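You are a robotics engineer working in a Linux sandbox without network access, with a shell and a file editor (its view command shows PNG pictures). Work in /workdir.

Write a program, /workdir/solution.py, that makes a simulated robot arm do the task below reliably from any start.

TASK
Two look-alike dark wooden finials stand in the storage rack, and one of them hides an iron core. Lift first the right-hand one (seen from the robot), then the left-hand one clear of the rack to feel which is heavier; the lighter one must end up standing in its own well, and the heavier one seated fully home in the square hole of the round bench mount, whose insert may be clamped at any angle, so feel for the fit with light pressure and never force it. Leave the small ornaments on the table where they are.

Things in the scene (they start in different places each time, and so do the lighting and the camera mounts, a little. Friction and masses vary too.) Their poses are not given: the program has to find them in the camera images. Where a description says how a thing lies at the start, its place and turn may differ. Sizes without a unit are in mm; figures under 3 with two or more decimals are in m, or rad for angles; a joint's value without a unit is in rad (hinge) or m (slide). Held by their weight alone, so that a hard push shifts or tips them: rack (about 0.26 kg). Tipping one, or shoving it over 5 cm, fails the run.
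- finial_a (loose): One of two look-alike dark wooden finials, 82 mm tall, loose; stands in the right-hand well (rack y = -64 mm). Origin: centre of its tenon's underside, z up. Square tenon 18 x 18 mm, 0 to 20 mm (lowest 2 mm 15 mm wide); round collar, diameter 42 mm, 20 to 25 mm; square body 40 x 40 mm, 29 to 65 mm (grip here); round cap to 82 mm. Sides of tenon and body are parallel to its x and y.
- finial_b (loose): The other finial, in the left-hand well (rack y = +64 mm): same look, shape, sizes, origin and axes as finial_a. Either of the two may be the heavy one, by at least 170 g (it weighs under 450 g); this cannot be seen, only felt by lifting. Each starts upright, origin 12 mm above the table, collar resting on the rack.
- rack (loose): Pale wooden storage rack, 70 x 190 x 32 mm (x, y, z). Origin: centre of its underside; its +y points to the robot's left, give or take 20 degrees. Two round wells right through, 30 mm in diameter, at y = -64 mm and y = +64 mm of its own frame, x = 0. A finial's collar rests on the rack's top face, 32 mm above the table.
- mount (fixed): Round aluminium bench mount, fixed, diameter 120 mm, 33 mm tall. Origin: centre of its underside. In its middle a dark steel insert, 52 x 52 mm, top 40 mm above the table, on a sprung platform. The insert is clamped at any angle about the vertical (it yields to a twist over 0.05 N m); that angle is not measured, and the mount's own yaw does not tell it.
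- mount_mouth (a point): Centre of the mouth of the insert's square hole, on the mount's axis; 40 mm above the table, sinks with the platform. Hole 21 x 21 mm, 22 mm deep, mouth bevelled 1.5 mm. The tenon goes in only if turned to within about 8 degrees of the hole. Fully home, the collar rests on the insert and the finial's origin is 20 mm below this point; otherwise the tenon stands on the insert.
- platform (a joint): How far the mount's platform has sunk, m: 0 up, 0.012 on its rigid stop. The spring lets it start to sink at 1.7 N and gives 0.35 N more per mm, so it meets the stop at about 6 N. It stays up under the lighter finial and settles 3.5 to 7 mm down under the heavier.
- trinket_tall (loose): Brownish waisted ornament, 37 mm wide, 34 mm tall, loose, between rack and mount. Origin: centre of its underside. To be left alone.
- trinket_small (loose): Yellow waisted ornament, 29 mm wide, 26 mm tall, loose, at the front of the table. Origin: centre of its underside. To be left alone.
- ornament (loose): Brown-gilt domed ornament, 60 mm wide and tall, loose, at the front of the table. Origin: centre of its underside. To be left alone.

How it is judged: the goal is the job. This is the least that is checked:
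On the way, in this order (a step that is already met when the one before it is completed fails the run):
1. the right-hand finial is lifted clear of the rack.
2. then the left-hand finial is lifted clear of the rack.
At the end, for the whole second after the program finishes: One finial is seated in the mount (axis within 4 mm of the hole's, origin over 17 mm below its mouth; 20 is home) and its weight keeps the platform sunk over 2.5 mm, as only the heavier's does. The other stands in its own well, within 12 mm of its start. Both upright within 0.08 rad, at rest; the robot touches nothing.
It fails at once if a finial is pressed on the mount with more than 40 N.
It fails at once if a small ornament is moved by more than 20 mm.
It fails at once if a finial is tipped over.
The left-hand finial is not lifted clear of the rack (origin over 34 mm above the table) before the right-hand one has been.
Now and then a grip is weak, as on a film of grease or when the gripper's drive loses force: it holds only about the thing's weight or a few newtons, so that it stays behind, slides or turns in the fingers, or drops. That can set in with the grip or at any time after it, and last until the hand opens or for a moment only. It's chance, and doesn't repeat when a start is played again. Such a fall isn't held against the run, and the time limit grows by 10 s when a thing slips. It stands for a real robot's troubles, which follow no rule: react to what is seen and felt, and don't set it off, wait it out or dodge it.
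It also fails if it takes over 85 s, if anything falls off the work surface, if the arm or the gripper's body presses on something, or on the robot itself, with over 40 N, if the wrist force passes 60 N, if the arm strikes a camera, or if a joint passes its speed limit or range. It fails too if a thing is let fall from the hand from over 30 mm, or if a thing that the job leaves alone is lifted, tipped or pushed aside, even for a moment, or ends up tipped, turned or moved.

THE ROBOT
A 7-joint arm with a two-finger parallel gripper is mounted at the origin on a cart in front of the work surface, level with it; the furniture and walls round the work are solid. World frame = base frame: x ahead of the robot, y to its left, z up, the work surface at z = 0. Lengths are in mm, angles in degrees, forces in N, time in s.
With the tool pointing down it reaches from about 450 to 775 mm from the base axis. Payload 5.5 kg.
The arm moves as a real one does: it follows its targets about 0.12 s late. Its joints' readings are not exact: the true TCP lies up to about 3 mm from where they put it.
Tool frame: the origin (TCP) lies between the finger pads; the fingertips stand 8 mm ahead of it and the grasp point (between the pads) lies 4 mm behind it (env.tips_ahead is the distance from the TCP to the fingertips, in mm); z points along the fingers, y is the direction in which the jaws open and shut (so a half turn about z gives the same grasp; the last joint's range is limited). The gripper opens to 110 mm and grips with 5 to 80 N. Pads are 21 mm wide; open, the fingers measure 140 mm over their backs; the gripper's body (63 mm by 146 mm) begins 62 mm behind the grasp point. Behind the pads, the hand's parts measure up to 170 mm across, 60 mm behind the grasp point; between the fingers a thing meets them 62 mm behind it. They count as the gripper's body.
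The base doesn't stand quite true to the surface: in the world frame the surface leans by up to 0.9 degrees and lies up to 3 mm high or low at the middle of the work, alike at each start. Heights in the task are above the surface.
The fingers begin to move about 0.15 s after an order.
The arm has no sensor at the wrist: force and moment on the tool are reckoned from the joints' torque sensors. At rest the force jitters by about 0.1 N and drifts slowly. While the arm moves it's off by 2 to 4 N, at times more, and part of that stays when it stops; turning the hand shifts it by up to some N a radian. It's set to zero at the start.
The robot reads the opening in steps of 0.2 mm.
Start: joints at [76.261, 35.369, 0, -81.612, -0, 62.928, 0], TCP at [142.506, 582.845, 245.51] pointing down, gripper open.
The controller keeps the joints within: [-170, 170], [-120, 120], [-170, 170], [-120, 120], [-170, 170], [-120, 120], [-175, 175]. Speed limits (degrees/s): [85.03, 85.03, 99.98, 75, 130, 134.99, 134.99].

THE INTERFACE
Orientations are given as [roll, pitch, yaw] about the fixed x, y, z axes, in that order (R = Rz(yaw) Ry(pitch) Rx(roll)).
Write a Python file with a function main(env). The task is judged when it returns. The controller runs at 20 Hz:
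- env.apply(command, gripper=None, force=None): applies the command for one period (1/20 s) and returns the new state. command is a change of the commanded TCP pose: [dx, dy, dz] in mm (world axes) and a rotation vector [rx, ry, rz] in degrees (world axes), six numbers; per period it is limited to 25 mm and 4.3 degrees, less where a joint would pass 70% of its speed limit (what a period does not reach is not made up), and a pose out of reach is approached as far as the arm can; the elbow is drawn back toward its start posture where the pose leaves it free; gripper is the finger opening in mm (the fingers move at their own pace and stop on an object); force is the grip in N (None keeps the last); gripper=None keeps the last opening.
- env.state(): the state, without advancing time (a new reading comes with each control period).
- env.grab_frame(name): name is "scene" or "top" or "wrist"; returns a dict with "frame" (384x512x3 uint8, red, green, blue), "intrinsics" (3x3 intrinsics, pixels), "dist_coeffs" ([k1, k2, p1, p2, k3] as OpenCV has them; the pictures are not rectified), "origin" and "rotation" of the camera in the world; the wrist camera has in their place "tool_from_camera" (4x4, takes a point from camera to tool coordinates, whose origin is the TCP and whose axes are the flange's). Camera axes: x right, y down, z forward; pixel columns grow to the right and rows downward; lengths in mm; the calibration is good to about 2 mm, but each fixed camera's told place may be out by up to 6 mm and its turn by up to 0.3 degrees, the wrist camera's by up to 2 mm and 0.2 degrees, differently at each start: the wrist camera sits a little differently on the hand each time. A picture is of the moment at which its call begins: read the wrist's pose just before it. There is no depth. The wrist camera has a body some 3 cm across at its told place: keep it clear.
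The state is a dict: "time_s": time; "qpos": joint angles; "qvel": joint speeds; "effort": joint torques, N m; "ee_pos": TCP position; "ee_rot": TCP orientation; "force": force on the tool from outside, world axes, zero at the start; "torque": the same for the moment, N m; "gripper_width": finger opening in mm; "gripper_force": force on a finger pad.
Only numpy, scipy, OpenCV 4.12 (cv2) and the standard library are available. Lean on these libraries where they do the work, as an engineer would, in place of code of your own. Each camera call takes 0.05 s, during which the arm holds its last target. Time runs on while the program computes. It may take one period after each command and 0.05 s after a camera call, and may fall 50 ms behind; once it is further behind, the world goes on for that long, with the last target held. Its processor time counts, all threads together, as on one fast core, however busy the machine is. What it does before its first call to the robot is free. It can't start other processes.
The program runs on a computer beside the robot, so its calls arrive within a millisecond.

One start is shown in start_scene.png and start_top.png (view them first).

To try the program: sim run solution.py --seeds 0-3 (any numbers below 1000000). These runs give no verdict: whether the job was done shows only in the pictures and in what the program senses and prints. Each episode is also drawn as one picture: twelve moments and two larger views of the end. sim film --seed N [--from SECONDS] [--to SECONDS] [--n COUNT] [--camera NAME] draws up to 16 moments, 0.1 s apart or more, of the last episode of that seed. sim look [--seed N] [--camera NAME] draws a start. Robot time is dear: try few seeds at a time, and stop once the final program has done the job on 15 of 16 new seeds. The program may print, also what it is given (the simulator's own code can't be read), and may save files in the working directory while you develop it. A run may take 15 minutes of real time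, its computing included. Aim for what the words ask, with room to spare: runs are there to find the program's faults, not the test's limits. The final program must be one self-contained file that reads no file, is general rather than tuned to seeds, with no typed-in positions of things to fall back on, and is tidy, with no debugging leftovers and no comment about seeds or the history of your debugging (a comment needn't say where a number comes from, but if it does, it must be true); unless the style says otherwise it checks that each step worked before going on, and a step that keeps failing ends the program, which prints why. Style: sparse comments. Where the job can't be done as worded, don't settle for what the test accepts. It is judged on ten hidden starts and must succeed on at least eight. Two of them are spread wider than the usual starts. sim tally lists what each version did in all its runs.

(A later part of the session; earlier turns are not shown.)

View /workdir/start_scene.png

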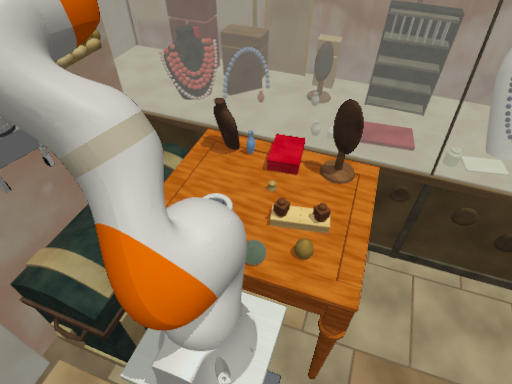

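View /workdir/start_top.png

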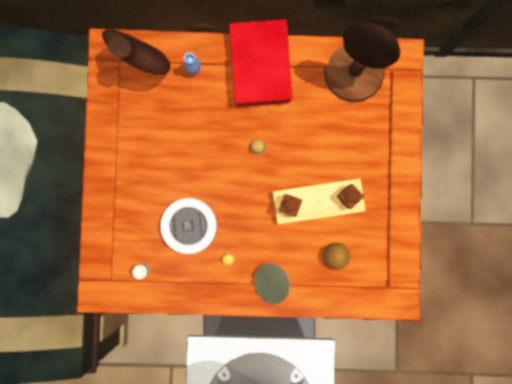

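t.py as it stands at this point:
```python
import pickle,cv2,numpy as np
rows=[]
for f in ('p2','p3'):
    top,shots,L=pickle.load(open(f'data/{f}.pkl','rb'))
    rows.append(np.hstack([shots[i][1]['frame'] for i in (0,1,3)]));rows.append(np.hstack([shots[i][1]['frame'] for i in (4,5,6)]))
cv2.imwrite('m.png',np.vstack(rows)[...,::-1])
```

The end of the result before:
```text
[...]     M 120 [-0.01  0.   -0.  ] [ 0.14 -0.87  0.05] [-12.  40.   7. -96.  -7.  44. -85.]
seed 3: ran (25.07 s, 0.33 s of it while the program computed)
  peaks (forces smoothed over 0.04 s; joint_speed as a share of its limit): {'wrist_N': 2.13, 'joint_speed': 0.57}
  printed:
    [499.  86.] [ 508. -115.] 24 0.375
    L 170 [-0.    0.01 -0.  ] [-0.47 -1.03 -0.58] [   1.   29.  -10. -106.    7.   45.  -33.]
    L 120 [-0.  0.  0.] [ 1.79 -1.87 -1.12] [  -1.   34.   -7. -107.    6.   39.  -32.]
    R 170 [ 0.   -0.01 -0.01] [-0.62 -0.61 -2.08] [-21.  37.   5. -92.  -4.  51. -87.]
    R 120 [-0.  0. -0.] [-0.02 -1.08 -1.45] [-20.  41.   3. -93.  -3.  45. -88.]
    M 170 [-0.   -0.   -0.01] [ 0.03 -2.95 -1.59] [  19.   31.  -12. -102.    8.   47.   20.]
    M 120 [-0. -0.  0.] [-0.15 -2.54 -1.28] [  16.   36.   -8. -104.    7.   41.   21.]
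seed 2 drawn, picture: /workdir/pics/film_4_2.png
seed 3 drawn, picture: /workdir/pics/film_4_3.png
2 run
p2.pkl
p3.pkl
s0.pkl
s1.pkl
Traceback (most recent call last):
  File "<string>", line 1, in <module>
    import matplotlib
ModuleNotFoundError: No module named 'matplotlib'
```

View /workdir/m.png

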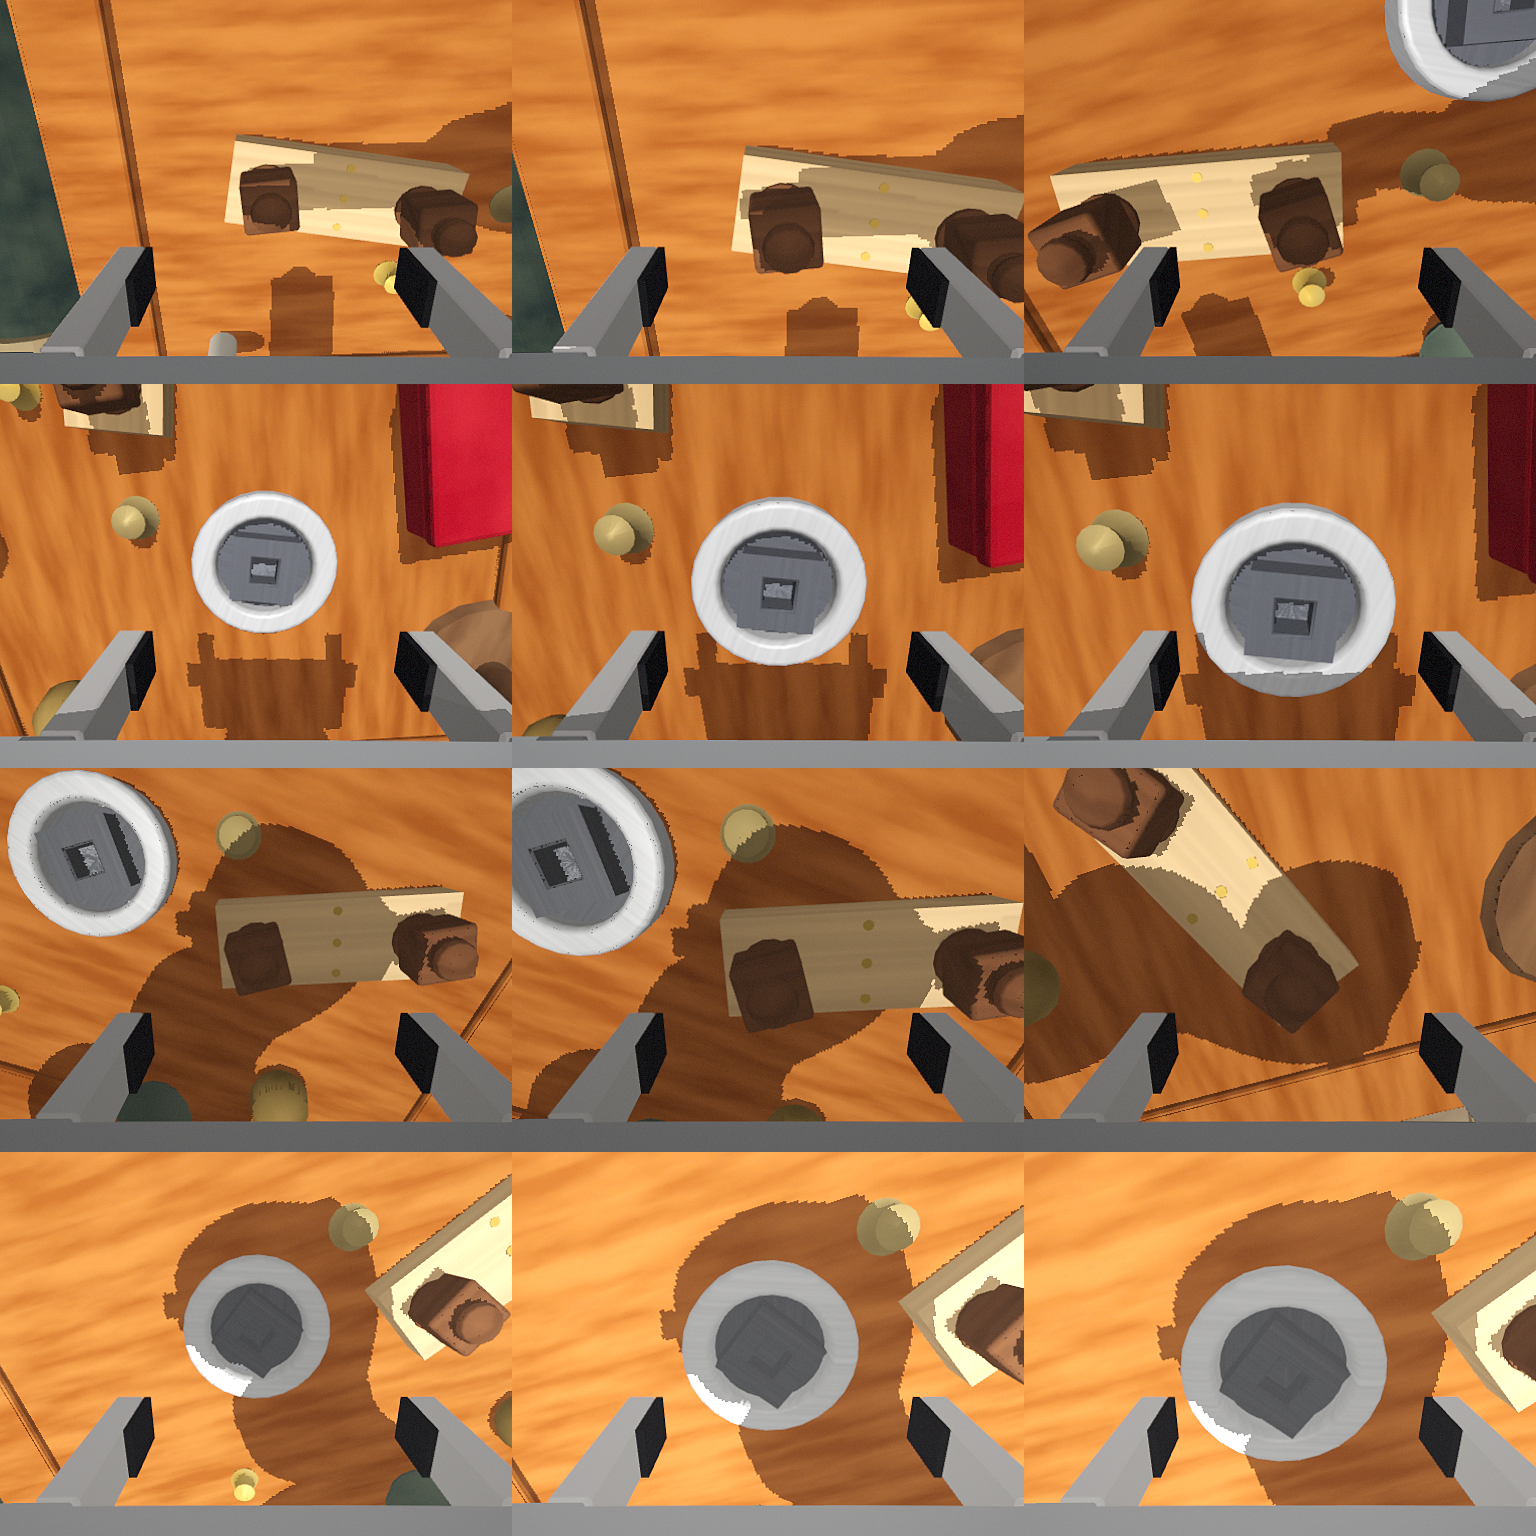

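```bash
cd /workdir; cat > t.py <<'E'
import pickle,cv2,numpy as np
rows=[]
for f in ('p2','p3'):
    top,shots,L=pickle.load(open(f'data/{f}.pkl','rb'))
    r=[]
    for i,(cx,cy,w) in zip((1,3,6),((270,220,70),(275,220,70),(265,215,115))):
        im=shots[i][1]['frame'][cy-w:cy+w,cx-w:cx+w].astype(float)
        im=np.clip((np.log(im+1)-np.log(20))*115,0,255).astype(np.uint8)
        r.append(cv2.resize(im,(640,640),interpolation=cv2.INTER_CUBIC))
    rows.append(np.hstack(r))
    for l in L[-260::3]: 
      if f=='p2':print(round(l['time_s'],2),l['cmd'][2].round(1),l['ee_pos'][2].round(1),l['force'].round(2),l['torque'].round(2))
    print([ (round(l['time_s'],1),round(l['force'][2],1)) for l in L[-260::5]].__repr__().replace('np.float64',''))
cv2.imwrite('m.png',np.vstack(rows)[...,::-1])
E
python3 t.py
```

View /workdir/m.png

```text
9.2 168.9 167.4 [-0.72 -0.87 -0.87] [-0.04 -0.13  0.07]
9.35 169.9 169.2 [0.44 0.1  0.69] [-0.03  0.03 -0.03]
9.5 170.0 169.9 [-0.43 -0.75  0.28] [ 0.   -0.01  0.05]
9.65 170.0 170.0 [-0.98 -0.76  0.64] [0.04 0.01 0.07]
9.8 170.0 170.0 [-0.85 -0.71  0.76] [ 0.03 -0.    0.07]
10.0 168.5 170.0 [-1.06 -0.64  1.24] [ 0.03 -0.01  0.06]
10.15 149.3 163.2 [-0.56 -1.24  1.63] [ 0.03 -0.07  0.09]
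10.3 125.8 141.7 [ 0.91 -0.48 -0.18] [0.02 0.05 0.01]
10.45 120.0 123.7 [ 0.43 -0.58 -2.23] [0.01 0.01 0.05]
10.6 120.0 120.2 [-0.56 -1.19 -0.14] [ 0.04 -0.04  0.1 ]
10.75 120.0 120.0 [ 0.09 -0.78 -0.28] [0.03 0.   0.08]
10.9 120.0 120.0 [ 0.14 -0.87  0.05] [ 0.04 -0.    0.06]
11.1 109.2 117.6 [ 0.64 -0.47  2.52] [0.03 0.06 0.04]
11.25 90.1 103.0 [-0.88 -0.21  0.87] [0.03 0.04 0.05]
11.4 85.0 88.2 [-0.51 -0.28 -1.27] [0.03 0.02 0.01]
11.55 85.0 85.2 [-0.34 -1.17  0.12] [ 0.05 -0.    0.1 ]
11.7 85.0 85.0 [-0.3  -1.14 -0.09] [ 0.04 -0.02  0.09]
11.85 85.0 85.0 [-0.14 -1.05  0.18] [ 0.03 -0.01  0.08]
12.05 90.1 86.1 [ 0.66 -1.29 -1.28] [ 0.03 -0.01  0.07]
12.2 102.5 93.8 [ 0.28 -0.79 -1.81] [ 0.02 -0.09  0.06]
12.35 114.9 106.4 [ 1.31 -0.84 -0.21] [ 0.01 -0.    0.04]
12.5 120.0 116.7 [ 0.96 -1.17 -0.52] [ 0.01 -0.08  0.06]
12.65 120.0 119.8 [-0.33 -1.24 -0.81] [ 0.02 -0.09  0.1 ]
12.8 120.0 120.0 [-0.06 -1.15 -0.89] [ 0.04 -0.07  0.1 ]
12.95 120.0 120.0 [-0.11 -1.49 -0.72] [ 0.03 -0.07  0.1 ]
13.1 120.0 120.0 [-0.22 -1.31 -0.63] [ 0.05 -0.07  0.11]
13.25 120.0 120.0 [-0.5  -1.31 -0.4 ] [ 0.04 -0.08  0.12]
13.4 120.0 120.0 [-0.28 -1.48 -0.48] [ 0.04 -0.08  0.1 ]
13.55 119.4 120.0 [-0.32 -1.43 -0.66] [ 0.04 -0.06  0.1 ]
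13.7 111.2 117.2 [ 0.87 -1.15  0.26] [ 0.03 -0.02  0.06]
13.85 98.0 107.3 [ 1.12 -1.56  0.58] [0.07 0.07 0.09]
14.0 87.3 94.6 [-0.64 -0.51 -1.32] [-0.   -0.08  0.03]
14.15 85.0 86.5 [ 1.14 -0.11 -0.18] [ 0.01  0.09 -0.  ]
14.3 85.0 85.1 [1.26 0.12 0.3 ] [-0.    0.06 -0.02]
14.45 85.0 85.0 [1.25 0.12 0.18] [-0.01  0.06 -0.03]
14.6 85.0 85.0 [1.27 0.08 0.19] [ 0.01  0.06 -0.01]
14.75 85.0 85.0 [ 1.35 -0.06  0.34] [ 0.01  0.07 -0.02]
14.9 85.0 85.0 [1.19 0.17 0.32] [-0.01  0.06 -0.02]
15.05 85.0 85.0 [1.28 0.24 0.23] [-0.01  0.06 -0.04]
15.2 87.3 85.3 [ 0.89  0.09 -0.52] [ 0.    0.04 -0.01]
15.35 98.0 90.4 [ 0.97  0.26 -1.5 ] [-0.03  0.01 -0.03]
15.5 111.2 102.0 [-0.34  0.79  0.08] [-0.04 -0.01 -0.06]
15.65 119.4 113.9 [-0.39  0.11 -0.33] [-0.02 -0.11  0.  ]
15.8 120.0 119.4 [-0.44 -0.02 -0.64] [-0.01 -0.12  0.02]
15.95 120.0 120.0 [-0.65  0.49 -0.75] [-0.02 -0.09 -0.03]
16.1 120.0 120.0 [-0.62  0.56 -0.49] [-0.03 -0.07 -0.04]
16.25 120.0 120.0 [-0.61  0.61 -0.49] [-0.04 -0.07 -0.03]
16.4 120.0 120.0 [-0.45  0.61 -0.67] [-0.04 -0.07 -0.03]
16.55 120.0 120.0 [-0.35  0.54 -0.48] [-0.04 -0.07 -0.04]
16.7 120.0 120.0 [-0.45  0.75 -0.46] [-0.03 -0.08 -0.03]
16.85 122.6 120.7 [-0.51  0.15 -0.93] [-0.02 -0.08 -0.01]
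17.0 123.0 122.7 [-0.09 -0.61 -0.93] [-0.01 -0.1   0.04]
17.15 123.0 123.0 [-0.25 -0.21 -1.25] [-0.01 -0.11  0.04]
17.3 123.0 123.0 [-0.36 -0.36 -1.26] [-0.02 -0.11  0.03]
17.45 123.0 123.0 [-0.22 -0.37 -1.23] [-0.01 -0.12  0.04]
17.6 123.0 123.0 [-0.18 -0.48 -1.24] [-0.   -0.1   0.04]
17.75 123.0 123.0 [-0.32 -0.28 -1.42] [-0.01 -0.11  0.04]
17.9 123.0 123.0 [-0.38 -0.27 -1.3 ] [-0.01 -0.13  0.03]
18.05 120.4 122.3 [ 0.22 -0.52 -0.45] [ 0.01 -0.06  0.04]
18.2 120.0 120.3 [0.3  0.27 0.71] [-0.    0.08 -0.03]
18.35 120.0 120.0 [0.59 0.42 1.02] [-0.02  0.09 -0.04]
18.5 120.0 120.0 [0.28 0.77 1.07] [-0.02  0.09 -0.06]
18.65 120.0 120.0 [0.44 0.68 1.19] [-0.02  0.1  -0.05]
18.8 120.0 120.0 [0.49 0.56 1.03] [-0.01  0.1  -0.03]
18.95 120.0 120.0 [0.45 0.79 1.06] [-0.01  0.1  -0.05]
19.1 120.0 120.0 [0.26 0.62 1.21] [-0.02  0.08 -0.05]
19.25 114.9 118.9 [0.41 0.57 2.24] [-0.    0.1  -0.05]
19.4 102.5 111.2 [ 0.32 -1.27  0.93] [0.04 0.01 0.09]
19.55 90.1 98.6 [-1.11 -0.56 -0.26] [ 0.02 -0.05  0.06]
19.7 85.0 88.3 [-0.19 -1.18 -0.47] [0.04 0.03 0.09]
19.85 85.0 85.2 [ 0.51 -0.76 -0.12] [0.03 0.03 0.03]
20.0 85.0 85.0 [ 0.88 -0.3  -0.34] [ 0.01 -0.    0.01]
20.15 85.0 85.0 [ 0.76 -0.43 -0.4 ] [ 0.   -0.    0.03]
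20.3 85.0 85.0 [ 0.58 -0.47 -0.33] [ 0.01 -0.01  0.02]
20.45 85.0 85.0 [ 0.63 -0.41 -0.4 ] [ 0.   -0.01  0.02]
20.6 85.0 85.0 [ 0.66 -0.47 -0.39] [-0.   -0.    0.01]
20.75 85.6 85.0 [ 0.59 -0.37 -0.61] [-0.   -0.01  0.03]
20.9 93.8 87.8 [ 0.06 -0.67 -1.24] [ 0.01 -0.03  0.03]
21.05 107.0 97.7 [ 0.12  1.38 -2.11] [-0.09 -0.14 -0.1 ]
21.2 117.7 110.4 [-1.27 -1.11  0.15] [ 0.03 -0.08  0.11]
21.35 120.0 118.5 [ 0.62 -0.31 -0.2 ] [-0.02 -0.07  0.02]
21.5 120.0 119.9 [ 0.72 -0.21 -0.99] [-0.01 -0.06  0.02]
21.65 120.0 120.0 [ 0.56 -0.48 -1.1 ] [-0.01 -0.06  0.02]
21.8 120.0 120.0 [ 0.66 -0.4  -1.08] [-0.01 -0.04  0.02]
21.95 120.0 120.0 [ 0.78 -0.33 -1.17] [ 0.   -0.06  0.03]
22.1 120.0 120.0 [ 0.71 -0.42 -1.14] [-0.01 -0.06  0.02]
22.25 120.0 120.0 [ 0.77 -0.42 -1.03] [ 0.01 -0.04  0.02]
[(9.2, (-0.9)), (9.4, (0.4)), (9.7, (0.6)), (10.0, (1.2)), (10.2, (0.1)), (10.5, (-1.9)), (10.8, (-0.3)), (11.1, (1.3)), (11.3, (0.3)), (11.6, (0.1)), (11.8, (0.0)), (12.1, (-2.1)), (12.3, (-0.2)), (12.6, (-1.1)), (12.8, (-0.6)), (13.1, (-0.6)), (13.3, (-0.9)), (13.6, (-0.1)), (13.8, (0.6)), (14.1, (-0.7)), (14.3, (0.2)), (14.6, (0.2)), (14.8, (0.3)), (15.1, (0.2)), (15.3, (-1.5)), (15.6, (0.1)), (15.8, (-0.7)), (16.1, (-0.5)), (16.4, (-0.5)), (16.6, (-0.5)), (16.9, (-0.9)), (17.1, (-1.2)), (17.4, (-1.2)), (17.6, (-1.2)), (17.9, (-1.4)), (18.1, (-0.3)), (18.4, (1.0)), (18.6, (0.9)), (18.9, (1.0)), (19.1, (1.2)), (19.4, (1.4)), (19.6, (0.9)), (19.9, (-0.1)), (20.1, (-0.4)), (20.4, (-0.3)), (20.6, (-0.4)), (20.9, (-1.7)), (21.1, (-1.1)), (21.4, (-0.2)), (21.6, (-0.9)), (21.9, (-0.9)), (22.1, (-1.1))]
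[(10.7, (-2.6)), (10.9, (-0.5)), (11.2, (-1.5)), (11.5, (-1.3)), (11.7, (-0.7)), (12.0, (-2.3)), (12.2, (-1.3)), (12.5, (0.0)), (12.8, (-1.1)), (13.0, (-2.4)), (13.3, (-2.2)), (13.6, (-3.9)), (13.8, (-0.8)), (14.1, (-1.8)), (14.3, (-2.3)), (14.6, (-2.3)), (14.8, (-2.2)), (15.1, (-1.7)), (15.3, (-0.4)), (15.6, (-2.8)), (15.8, (0.1)), (16.1, (-0.2)), (16.3, (0.0)), (16.6, (0.0)), (16.8, (-3.2)), (17.1, (-1.0)), (17.3, (-1.2)), (17.6, (-1.4)), (17.8, (-1.6)), (18.1, (-1.2)), (18.3, (-1.3)), (18.6, (-2.2)), (18.8, (-2.3)), (19.1, (-2.4)), (19.3, (-2.2)), (19.6, (-2.3)), (19.8, (-1.3)), (20.1, (-1.0)), (20.3, (-0.9)), (20.6, (-1.1)), (20.8, (-1.2)), (21.1, (-1.2)), (21.3, (0.2)), (21.6, (0.1)), (21.8, (0.1)), (22.1, (-0.0)), (22.3, (-1.0)), (22.6, (-1.6)), (22.8, (-1.1)), (23.1, (-2.1)), (23.3, (-1.9)), (23.6, (-2.0))]
```

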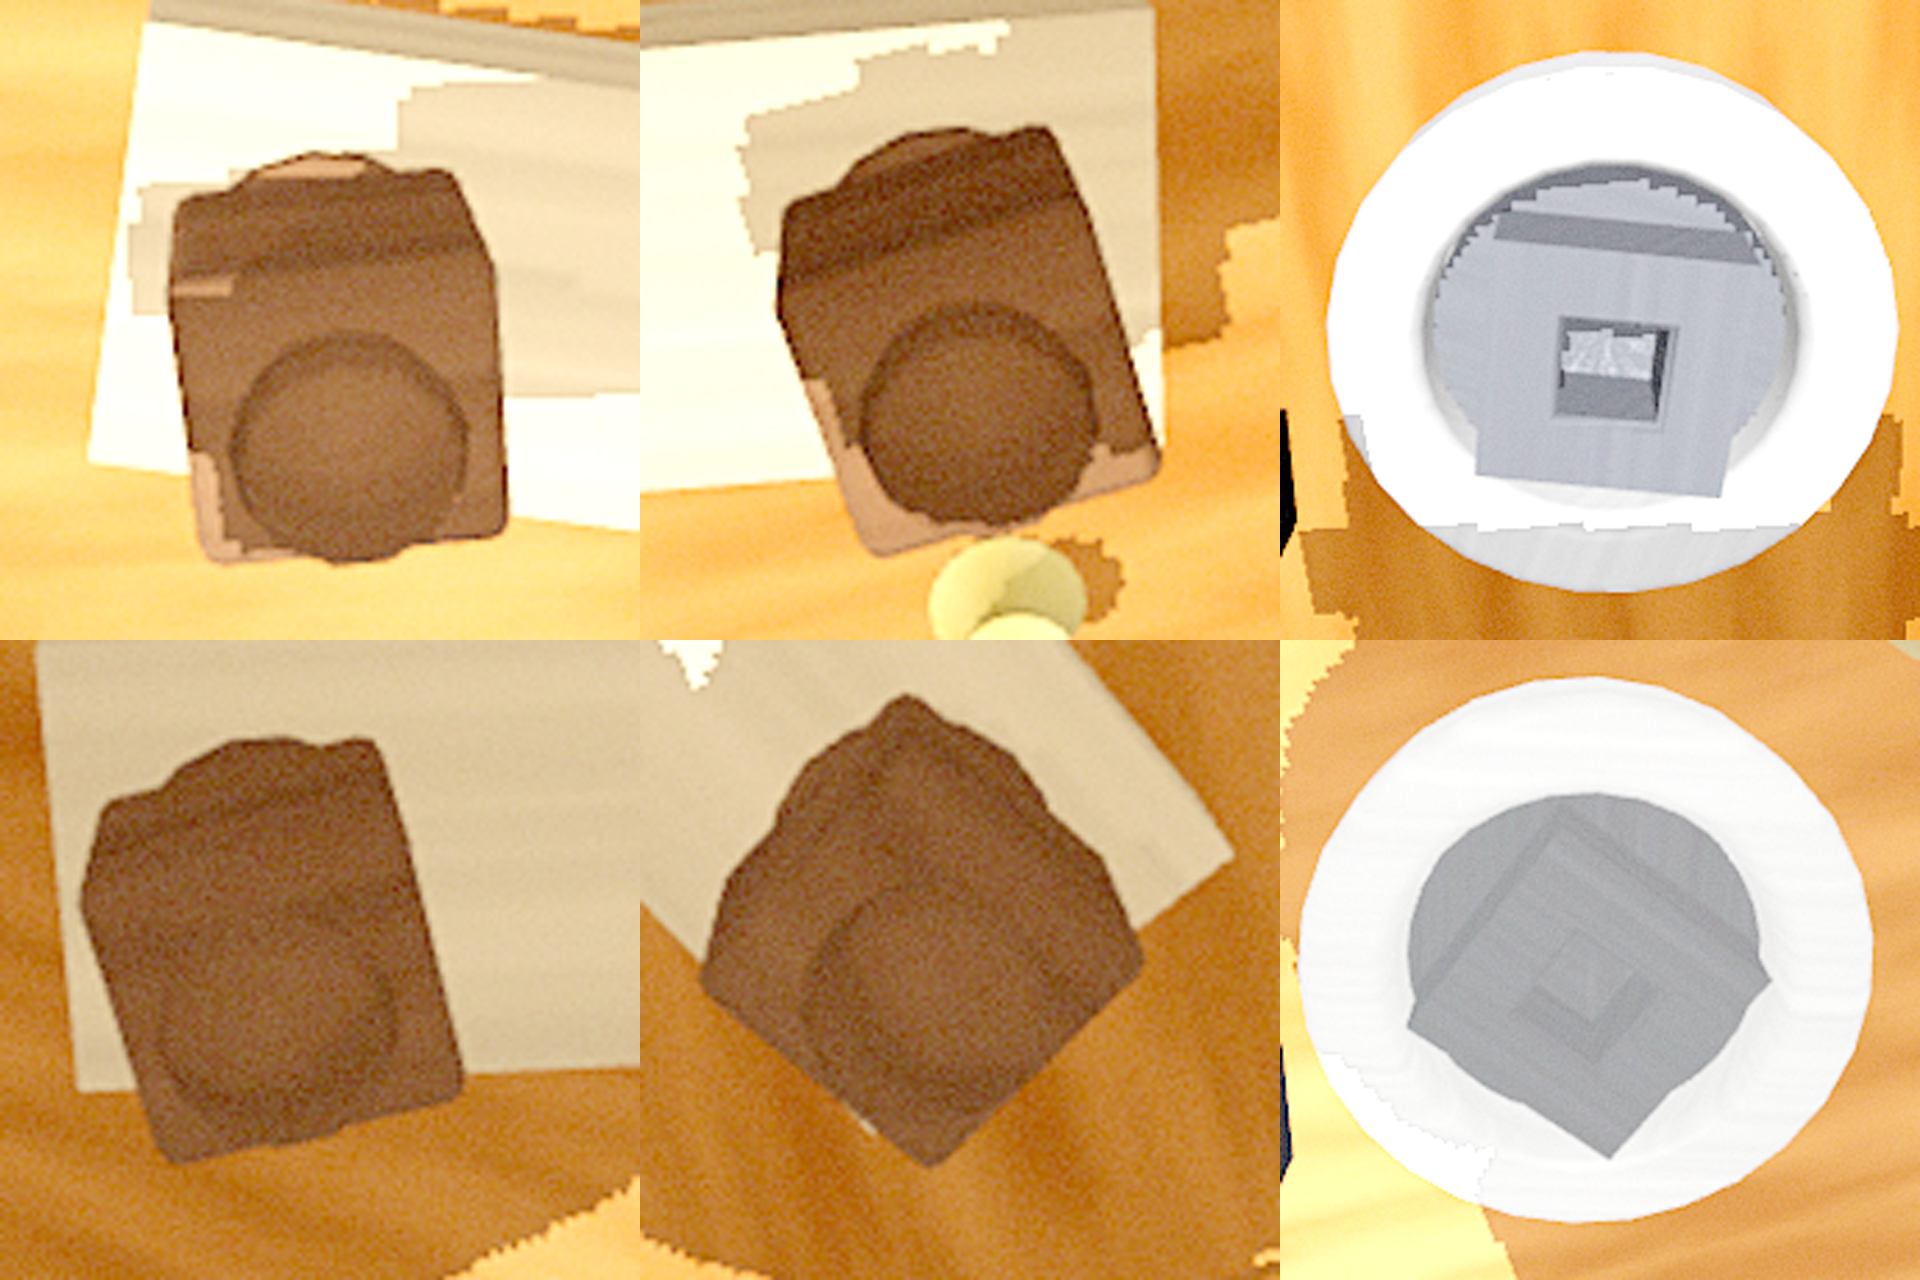

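```bash
cd /workdir; cat > vis.py <<'E'
from scipy.optimize import least_squares
from scipy.ndimage import map_coordinates

def disc(radius, *heights):
    a = np.radians(np.arange(0, 360, 10))
    return np.array([[radius * np.cos(t), radius * np.sin(t), z] for z in heights for t in a])

def square(half, *heights):
    return np.array([[half * i, half * j, z] for z in heights for i, j in ((1, 1), (-1, 1), (-1, -1), (1, -1))], float)

BODY = np.vstack([square(20, 30, 64) * [1, .95, 1], square(20, 30, 64) * [.95, 1, 1], square(19, 29, 65)])
FINIAL = [BODY, disc(21, 20, 25), np.vstack([disc(14, 65, 76), disc(8, 81)])]
RING = [np.vstack([disc(60, 0, 30), disc(57, 33)])]

def place(points, pose):
    """pose: x, y, z, yaw, pitch"""
    return Rot.from_euler("ZY", pose[3:5], degrees=True).apply(points) + pose[:3]

def hulls(view, parts, pose):
    out = []
    for part in parts:
        uv = view.project(place(part, pose)).astype(np.float32)
        order = cv2.convexHull(uv, returnPoints=False).ravel()
        out.append((part[order], uv[order]))
    return out

def along(corners, uv, spacing=2.5):
    points, normals = [], []
    for a, b, d in zip(corners, np.roll(corners, -1, 0), np.roll(uv, -1, 0) - uv):
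        length = np.hypot(*d)
        n = int(round(length / spacing))
        points += [a + (b - a) * (k + 0.5) / n for k in range(n)]
        normals += [[d[1] / length, -d[0] / length]] * n if n else []
    return np.array(points), np.array(normals)

def outline(view, parts, pose):
    shapes = hulls(view, parts, pose)
    points, normals = [], []
    for shape in shapes:
        p, n = along(*shape)
        keep = [all(cv2.pointPolygonTest(o[1], tuple(q), True) < -0.5 for o in shapes if o is not shape)
                for q in view.project(place(p, pose))]
        points.append(p[keep]); normals.append(n[keep])
    return np.vstack(points), np.vstack(normals)

def logim(view):
    if not hasattr(view,'log'): view.log = cv2.GaussianBlur(np.log(view.image.astype(np.float32) + 8), (0, 0), 0.7)
    return view.log

def profile(view, uv, normals, offsets):
    at = (uv[:, None] + normals[:, None] * offsets[:, None]).astype(np.float32)
    return cv2.remap(logim(view), at, None, cv2.INTER_LINEAR, borderMode=cv2.BORDER_REPLICATE)

def dark_edge(step):
    return np.maximum(step.mean(-1), 0) + 1.5 * step.std(-1)

def grey_edge(step):
    return step[..., 0] - step[..., 2]

def refine(view, parts, pose, slack, strength, reaches=(6, 3, 2)):
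    start, slack = np.array(pose, float), np.array(slack, float)
    free = slack > 0
    x = np.zeros(free.sum())
    def posed(x):
        p = start.copy(); p[free] += x * slack[free]; return p
    for reach in reaches:
        points, normals = outline(view, parts, posed(x))
        uv = view.project(place(points, posed(x)))
        offsets = np.arange(-reach - 1, reach + 1.1, 0.25)
        prof = profile(view, uv, normals, offsets)
        power = strength(prof[:, 8:] - prof[:, :-8])
        found = offsets[4:-4][power.argmax(1)]
        good = (power.max(1) > 0.08) & (np.abs(found) < reach)
        target = uv + normals * found[:, None]
        miss = lambda x: ((view.project(place(points, posed(x))) - target) * normals).sum(1)[good]
        x = least_squares(lambda x: np.r_[miss(x), x], x, loss="cauchy", f_scale=reach / 4, max_nfev=8).x
    view.dbg=(uv,target,good)
    return posed(x), (np.abs(miss(x)) < 1).sum() / len(points)

def find_finial(view, guess, span=45):
    u, v = np.round(view.project(guess + [0, 0, 50])).astype(int)
    half = 60
    bright = cv2.getRectSubPix(logim(view).mean(2), (2 * (half + span) + 1,) * 2, (float(u), float(v)))
    best = []
    for yaw in range(0, 90, 6):
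        mask = np.zeros((2 * half + 1,) * 2, np.uint8)
        for _, uv in hulls(view, FINIAL, [*guess, yaw, 0]):
            cv2.fillConvexPoly(mask, np.round(uv - [u, v] + half).astype(np.int32), 1)
        kernel = np.ones((9, 9), np.uint8)
        outer, inner = cv2.dilate(mask, kernel) - mask, mask - cv2.erode(mask, kernel)
        k = outer / outer.sum() - 0.6*inner / inner.sum() - 0.4*mask/mask.sum()
        _, score, _, at = cv2.minMaxLoc(cv2.matchTemplate(bright, k.astype(np.float32), cv2.TM_CCORR))
        best.append((score, yaw, at))
    _, yaw, at = max(best)
    centre = on_plane(view, np.add([u, v], at) - span, guess[2] + 50)
    return refine(view, FINIAL, [*centre[:2], guess[2], yaw, 0], [20, 20, 5, 20, 0], dark_edge)

def on_plane(view, uv, z):
    ray = view.R @ [*cv2.undistortPoints(np.array([[uv]], float), view.K, view.dist).ravel(), 1]
    return view.origin + ray * (z - view.origin[2]) / ray[2]

def insert_scores(view, centre, yaws):
    scores = []
    for yaw in yaws:
        pose = [*centre, yaw, 0]
        total = 0
        for half in (26, 12):
            sq = square(half, 40)
            p, n = along(sq, view.project(place(sq, pose)))
            prof = profile(view, view.project(place(p, pose)), n, np.arange(-2.5, 2.6,1)).mean(2)
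            step = np.tanh((prof[:, 2:] - prof[:, :-2]) / 0.1)
            total += sum(np.abs(side.mean(0)).max() for side in np.array_split(step, 8))
        scores.append(total / 16)
    return np.array(scores)
E
cat > t.py <<'E'
exec(open('base.py').read());exec(open('vis.py').read())
import pickle,time
np.set_printoptions(precision=1,suppress=True)
rows=[]
for f in ('p2','p3'):
    top,shots,L=pickle.load(open(f'data/{f}.pkl','rb'))
    r=[]
    for n,fr,s in shots:
        v=View(fr,s);t=time.time()
        g=s['ee_pos']*[1,1,0]
        if n=='M':
            p,q=refine(v,RING,[*g,0,0],[20,20,10,0,0],grey_edge,(30,8,3,2))
            ys=np.arange(0,90,1.5);sc=insert_scores(v,p[:3],ys);p[3]=ys[sc.argmax()]
            print(sc.max(),sc[np.abs((ys-p[3]+45)%90-45)>9].max())
        else: p,q=find_finial(v,g+[0,0,12])
        print(n,s['ee_pos'],p,round(q,2),round(time.time()-t,2))
        c=v.project(p[:3]+[0,0,40]).astype(int)-(110 if n=='M' else 60);k=2 if n=='M' else 11/3
        w=220 if n=='M' else 120
        im=cv2.resize(v.image[c[1]:c[1]+w,c[0]:c[0]+w],(440,440),interpolation=cv2.INTER_CUBIC)
        pts=list(v.dbg[0])
        if n=='M':
            for h in (26,12): pts+=list(v.project(place(square(h,40),p)))
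        for a in pts: cv2.circle(im,((a-c+.5)*k-.5).round().astype(int),1,(0,255,0),-1)
        r.append(im)
    rows+=[np.hstack(r[:4]),np.hstack(r[3:])]
cv2.imwrite('m.png',np.vstack(rows)[...,::-1])
E
OMP_NUM_THREADS=1 python3 t.py
```

View /workdir/m.png

```text
L [479.3 211.6 170. ] [471.  209.9   6.3   3.    0. ] 0.96 0.27
L [479.3 211.6 120. ] [470.8 210.    7.6   3.2   0. ] 0.96 0.27
R [452.7  86.4 170. ] [447.1  84.4   5.9   2.    0. ] 0.98 0.25
R [452.7  86.4 120. ] [446.9  84.4   7.1   2.    0. ] 0.95 0.25
0.75420916 0.57307434
M [544. -61. 170.] [543.2 -63.8  -0.3  76.5   0. ] 1.0 0.19
0.7557324 0.5468175
M [544. -61. 120.] [542.9 -64.   -0.4  76.5   0. ] 1.0 0.12
0.73390234 0.48621216
M [544. -61.  85.] [542.8 -64.2  -0.4  76.5   0. ] 0.98 0.13
L [482.  -56.5 170. ] [480.  -50.5   7.2  35.3   0. ] 0.97 0.17
L [482.  -56.5 120. ] [479.9 -50.6   8.5  35.1   0. ] 0.99 0.17
R [ 534.  -173.5  170. ] [ 532.6 -170.     6.6   30.1    0. ] 0.99 0.17
R [ 534.  -173.5  120. ] [ 532.3 -170.2    7.3   30.3    0. ] 0.97 0.18
0.3801264 0.24824598
M [499.  86. 170.] [501.3  92.4   0.5  34.5   0. ] 0.99 0.11
0.36650875 0.22002114
M [499.  86. 120.] [501.   92.4   0.2  36.    0. ] 0.99 0.12
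0.43910688 0.23093489
M [499.  86.  85.] [500.9  92.4   0.2  34.5   0. ] 0.99 0.13
```

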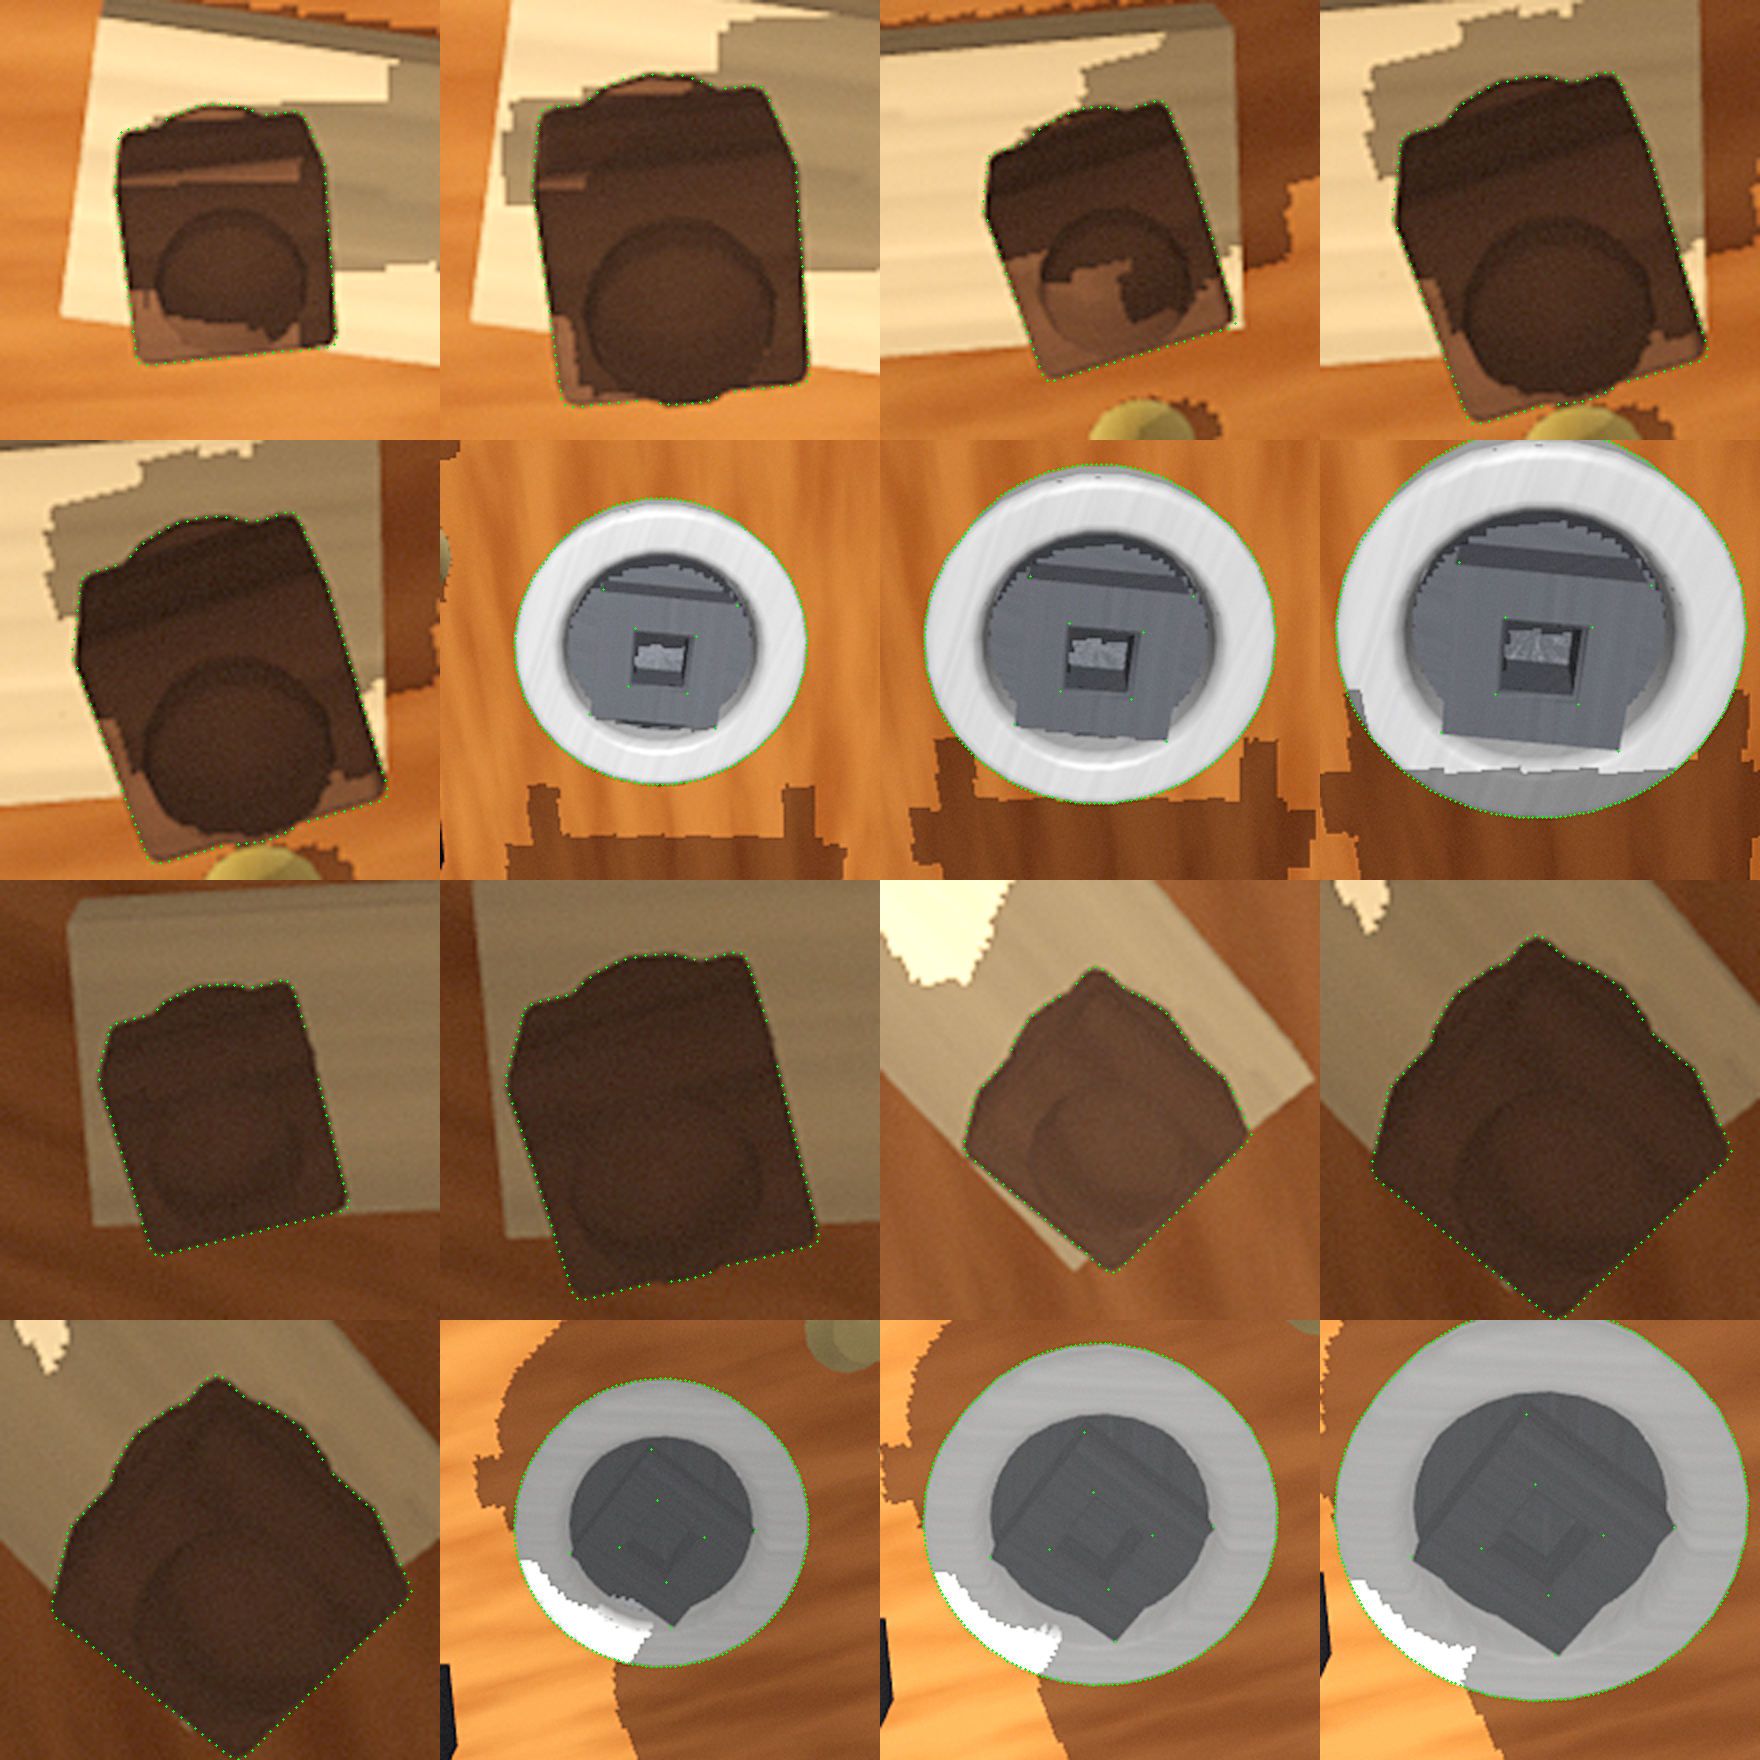

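```bash
cd /workdir; cat > solution.py <<'E'
"""Weigh two finials, leave the lighter in its well and seat the heavier in the mount."""
import cv2
import numpy as np
from scipy.optimize import least_squares
from scipy.spatial.transform import Rotation

RATE = 20
WELL_Z = 12.0        # a racked finial's origin above the table
MOUTH_Z = 40.0
HOME_DEPTH = 20.0
BODY_WIDTH = 40.0
GRIP_Z = 42.0        # TCP above a held finial's origin
LIFT = 32.0
VIEW_Z = 125.0
OPEN = 66.0
GRIP_FORCE = 50.0
TRIES = 4
UP = np.array([0.0, 0.0, 1.0])


class Failed(Exception):
    pass


def wrap(angle, period=360.0):
    return (angle + period / 2) % period - period / 2


def bearing(p):
    return np.degrees(np.arctan2(p[1], p[0]))


def turn(yaw, pitch=0.0):
    return Rotation.from_euler("ZY", [yaw, pitch], degrees=True)


def hand_rotation(yaw, pitch=0.0):
    return Rotation.from_euler("ZYX", [yaw, pitch, 180], degrees=True)


# Shapes are lists of convex parts; a pose is (x, y, z, yaw, pitch).

def disc(radius, *heights):
    angles = np.radians(np.arange(0, 360, 10))
    return np.array([[radius * np.cos(a), radius * np.sin(a), z] for z in heights for a in angles])


def square(half, *heights):
    corners = (1, 1), (-1, 1), (-1, -1), (1, -1)
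    return np.array([[half * i, half * j, z] for z in heights for i, j in corners], float)


BODY = np.vstack([square(20, 30.5, 63.5) * [1, 0.925, 1], square(20, 30.5, 63.5) * [0.925, 1, 1],
                  square(18.5, 29, 65)])
FINIAL = [BODY, disc(21, 20, 25), np.vstack([disc(14, 65, 76), disc(8, 81)])]
MOUNT = [np.vstack([disc(60, 0, 30), disc(57, 33)])]


def place(points, pose):
    return turn(*pose[3:]).apply(points) + pose[:3]


class View:
    def __init__(self, env, name):
        state = env.state()
        shot = env.grab_frame(name)
        self.image = shot["frame"].astype(np.float32)
        self.smooth = cv2.GaussianBlur(self.image, (0, 0), 0.7) + 8
        self.K = np.array(shot["intrinsics"], float)
        self.dist = np.array(shot["dist_coeffs"], float)
        if name == "wrist":
            self.mounting = np.array(shot["tool_from_camera"])
            tool = Rotation.from_euler("xyz", state["ee_rot"], degrees=True).as_matrix()
            self.R = tool @ self.mounting[:3, :3]
            self.origin = state["ee_pos"] + tool @ self.mounting[:3, 3]
        else:
            self.R = Rotation.from_euler("xyz", shot["rotation"], degrees=True).as_matrix()
            self.origin = np.array(shot["origin"], float)

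    def project(self, points):
        p = (np.asarray(points, float) - self.origin) @ self.R
        n = p[..., :2] / p[..., 2:]
        r2 = (n * n).sum(-1, keepdims=True)
        return n * (1 + r2 * (self.dist[0] + r2 * self.dist[1])) * np.diag(self.K)[:2] + self.K[:2, 2]

    def on_plane(self, uv, z):
        ray = self.R @ [*cv2.undistortPoints(np.array([[uv]], float), self.K, self.dist).ravel(), 1]
        return self.origin + ray * (z - self.origin[2]) / ray[2]

    def sample(self, uv):
        return cv2.remap(self.smooth, uv.astype(np.float32), None, cv2.INTER_LINEAR,
                         borderMode=cv2.BORDER_REPLICATE)

    def across(self, uv, normals, offsets):
        return self.sample(uv[:, None] + normals[:, None] * offsets[:, None])


def hulls(view, shape, pose):
    found = []
    for part in shape:
        uv = view.project(place(part, pose)).astype(np.float32)
        order = cv2.convexHull(uv, returnPoints=False).ravel()
        found.append((part[order], uv[order]))
    return found


def along(corners, uv, spacing=3.0):
    """Points along a polygon's sides, with the sides' normals in the picture."""
    points, normals = [], []
    for a, b, d in zip(corners, np.roll(corners, -1, 0), np.roll(uv, -1, 0) - uv):
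        length = np.hypot(*d)
        count = round(length / spacing)
        for k in range(count):
            points.append(a + (b - a) * (k + 0.5) / count)
            normals.append([d[1] / length, -d[0] / length])
    return np.array(points), np.array(normals)


def outline(view, shape, pose):
    parts = hulls(view, shape, pose)
    points, normals = [], []
    for part in parts:
        p, n = along(*part)
        seen = [all(cv2.pointPolygonTest(other[1], tuple(q), True) < -0.5 for other in parts if other is not part)
                for q in view.project(place(p, pose))]
        points.append(p[seen])
        normals.append(n[seen])
    return np.vstack(points), np.vstack(normals)


def dark_inside(inner, outer):
    step = np.log(outer / inner)
    return np.maximum(step.mean(-1), 0) + 1.5 * step.std(-1)


def grey_inside(inner, outer):
    step = np.log(outer / inner)
    return step[..., 0] - step[..., 2]


def fit_outline(view, shape, pose, slack, contrast, reaches=(6, 3, 2)):
    """Pull a shape's outline onto the picture's edges; returns the pose and the share of it that fits."""
    start, slack = np.array(pose, float), np.array(slack, float)
    x = np.zeros(len(start))
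    for reach in reaches:
        points, normals = outline(view, shape, start + x * slack)
        uv = view.project(place(points, start + x * slack))
        offsets = np.arange(-reach - 1, reach + 1.1, 0.25)
        colours = view.across(uv, normals, offsets)
        inner, outer = colours[:, :-8], colours[:, 8:]
        power = contrast(inner, outer)
        # Contrast picks the edge; the plain colour step locates it without a pull to the dark side.
        near = np.abs(np.arange(power.shape[1]) - power.argmax(1)[:, None]) <= 4
        found = offsets[4:-4][(np.linalg.norm(outer - inner, axis=-1) * near).argmax(1)]
        good = (power.max(1) > 0.08) & (np.abs(found) < reach)
        target = uv + normals * found[:, None]

        def miss(x):
            return ((view.project(place(points, start + x * slack)) - target) * normals).sum(1)[good]

        x = least_squares(lambda x: np.r_[miss(x), x], x, loss="cauchy", f_scale=reach / 4, max_nfev=6).x
    return start + x * slack, (np.abs(miss(x)) < 1).sum() / len(points)


def survey(top):
    """Rough places of the mount and of the right and left finials."""
    step = 4.0
    xs, ys = np.arange(280, 800, step), np.arange(-400, 400, step)
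    x, y = np.meshgrid(xs, ys)
    r, g, b = cv2.split(top.sample(top.project(np.dstack([x, y, np.full(x.shape, 32.0)]))))
    pale = ((g > 0.72 * r) & (b < 0.87 * g) & (b > 0.3 * g) & (r > 70)).astype(np.float32)
    metal = ((b > 0.75 * r) & (r > 0.75 * b)) * np.minimum(r / 160, 1)
    grid = np.dstack([*np.meshgrid(*[np.arange(-28, 29) * step] * 2), np.zeros((57, 57))])

    def match(image, inside, outside):
        kernel = (inside / inside.sum() - outside / outside.sum()).astype(np.float32)
        _, score, _, (i, j) = cv2.minMaxLoc(cv2.filter2D(image, -1, kernel))
        return score, np.array([xs[i], ys[j], 0.0])

    radius = np.linalg.norm(grid, axis=2)
    mount_score, mount = match(metal, (radius > 44) & (radius < 59), (radius > 63) & (radius < 75))
    racks = []
    for yaw in range(-68, 69, 4):
        u, v, _ = np.abs(grid @ turn(yaw).as_matrix()).transpose(2, 0, 1)
        from_well = np.hypot(u, v - 64)
        border = (u < 47) & (v < 107) & ((u > 37) | (v > 97))
        racks.append((*match(pale, (u < 35) & (v < 95) & (from_well > 28), border | (from_well < 15)), yaw))
    rack_score, rack, yaw = max(racks, key=lambda found: found[0])
    if min(mount_score, rack_score) < 0.4:
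        raise Failed("the top camera does not show both the rack and the mount")
    return mount, [rack + turn(yaw).apply([0, side, WELL_Z]) for side in (-64, 64)]


def find_finial(view, guess, span=45, half=70):
    centre = np.round(view.project(guess + 50 * UP))
    patch = cv2.getRectSubPix(np.log(view.smooth).mean(2), (2 * (half + span) + 1,) * 2, tuple(centre))
    matches = []
    for yaw in range(0, 90, 6):
        mask = np.zeros((2 * half + 1,) * 2, np.uint8)
        for _, uv in hulls(view, FINIAL, [*guess, yaw, 0]):
            cv2.fillConvexPoly(mask, np.round(uv - centre + half).astype(np.int32), 1)
        brush = np.ones((9, 9), np.uint8)
        halo, rim = cv2.dilate(mask, brush) - mask, mask - cv2.erode(mask, brush)
        kernel = halo / halo.sum() - 0.6 * rim / rim.sum() - 0.4 * mask / mask.sum()
        _, score, _, at = cv2.minMaxLoc(cv2.matchTemplate(patch, kernel.astype(np.float32), cv2.TM_CCORR))
        matches.append((score, yaw, at))
    _, yaw, at = max(matches)
    x, y, _ = view.on_plane(centre + at - span, guess[2] + 50)
    return fit_outline(view, FINIAL, [x, y, guess[2], yaw, 0], [20, 20, 5, 20, 0], dark_inside)


INSERT_YAWS = np.arange(0, 90, 1.5)


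def insert_scores(view, mount):
    """How well the insert's rim and mouth match straight edges at each of INSERT_YAWS."""
    scores = np.zeros(len(INSERT_YAWS))
    for i, yaw in enumerate(INSERT_YAWS):
        pose = [*mount, yaw, 0]
        for corners in square(26, MOUTH_Z), square(12, MOUTH_Z):
            points, normals = along(corners, view.project(place(corners, pose)))
            shade = np.log(view.across(view.project(place(points, pose)), normals, np.arange(-2.5, 3))).mean(2)
            step = np.tanh((shade[:, 2:] - shade[:, :-2]) / 0.1)
            scores[i] += sum(np.abs(piece.mean(0)).max() for piece in np.array_split(step, 8)) / 16
    return scores
E
cat > t.py <<'E'
from solution import *
import pickle,time
np.set_printoptions(precision=1,suppress=True)
class E:
    def __init__(s,f,st): s.f,s.s=f,st
    def state(s): return s.s
    def grab_frame(s,n): return s.f
for f in ('p2','p3'):
    top,shots,L=pickle.load(open(f'data/{f}.pkl','rb'))
    print(survey(View(E(top,None),'top')))
    for n,fr,s in shots:
        v=View(E(fr,s),'wrist');t=time.time()
        g=s['ee_pos']*[1,1,0]
        if n=='M':
            p,q=fit_outline(v,MOUNT,[*g,0,0,0],[20,20,10,0,0],grey_inside,(30,8,3,2))
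            ys=INSERT_YAWS;sc=insert_scores(v,p[:3]);p[3]=ys[sc.argmax()]
        else: p,q=find_finial(v,g+[0,0,12])
        print(n,s['ee_pos'],p,round(q,2),round(time.time()-t,2))
E
OMP_NUM_THREADS=1 python3 t.py
```

```text
(array([544., -60.,   0.]), [array([450.7,  85.4,  12. ]), array([477.3, 210.6,  12. ])])
L [479.3 211.6 170. ] [471.4 209.9   7.7   3.1   0. ] 1.0 0.18
L [479.3 211.6 120. ] [471.3 210.    8.9   3.1   0. ] 1.0 0.19
R [452.7  86.4 170. ] [447.9  84.3   8.1   1.9   0. ] 0.99 0.18
R [452.7  86.4 120. ] [447.6  84.3   8.5   1.9   0. ] 0.99 0.19
Traceback (most recent call last):
  File "/workdir/t.py", line 15, in <module>
    p,q=fit_outline(v,MOUNT,[*g,0,0,0],[20,20,10,0,0],grey_inside,(30,8,3,2))
        ~~~~~~~~~~~^^^^^^^^^^^^^^^^^^^^^^^^^^^^^^^^^^^^^^^^^^^^^^^^^^^^^^^^^^
  File "/workdir/solution.py", line 146, in fit_outline
    points, normals = outline(view, shape, start + x * slack)
                                                   ~~^~~~~~~
ValueError: operands could not be broadcast together with shapes (6,) (5,)
```

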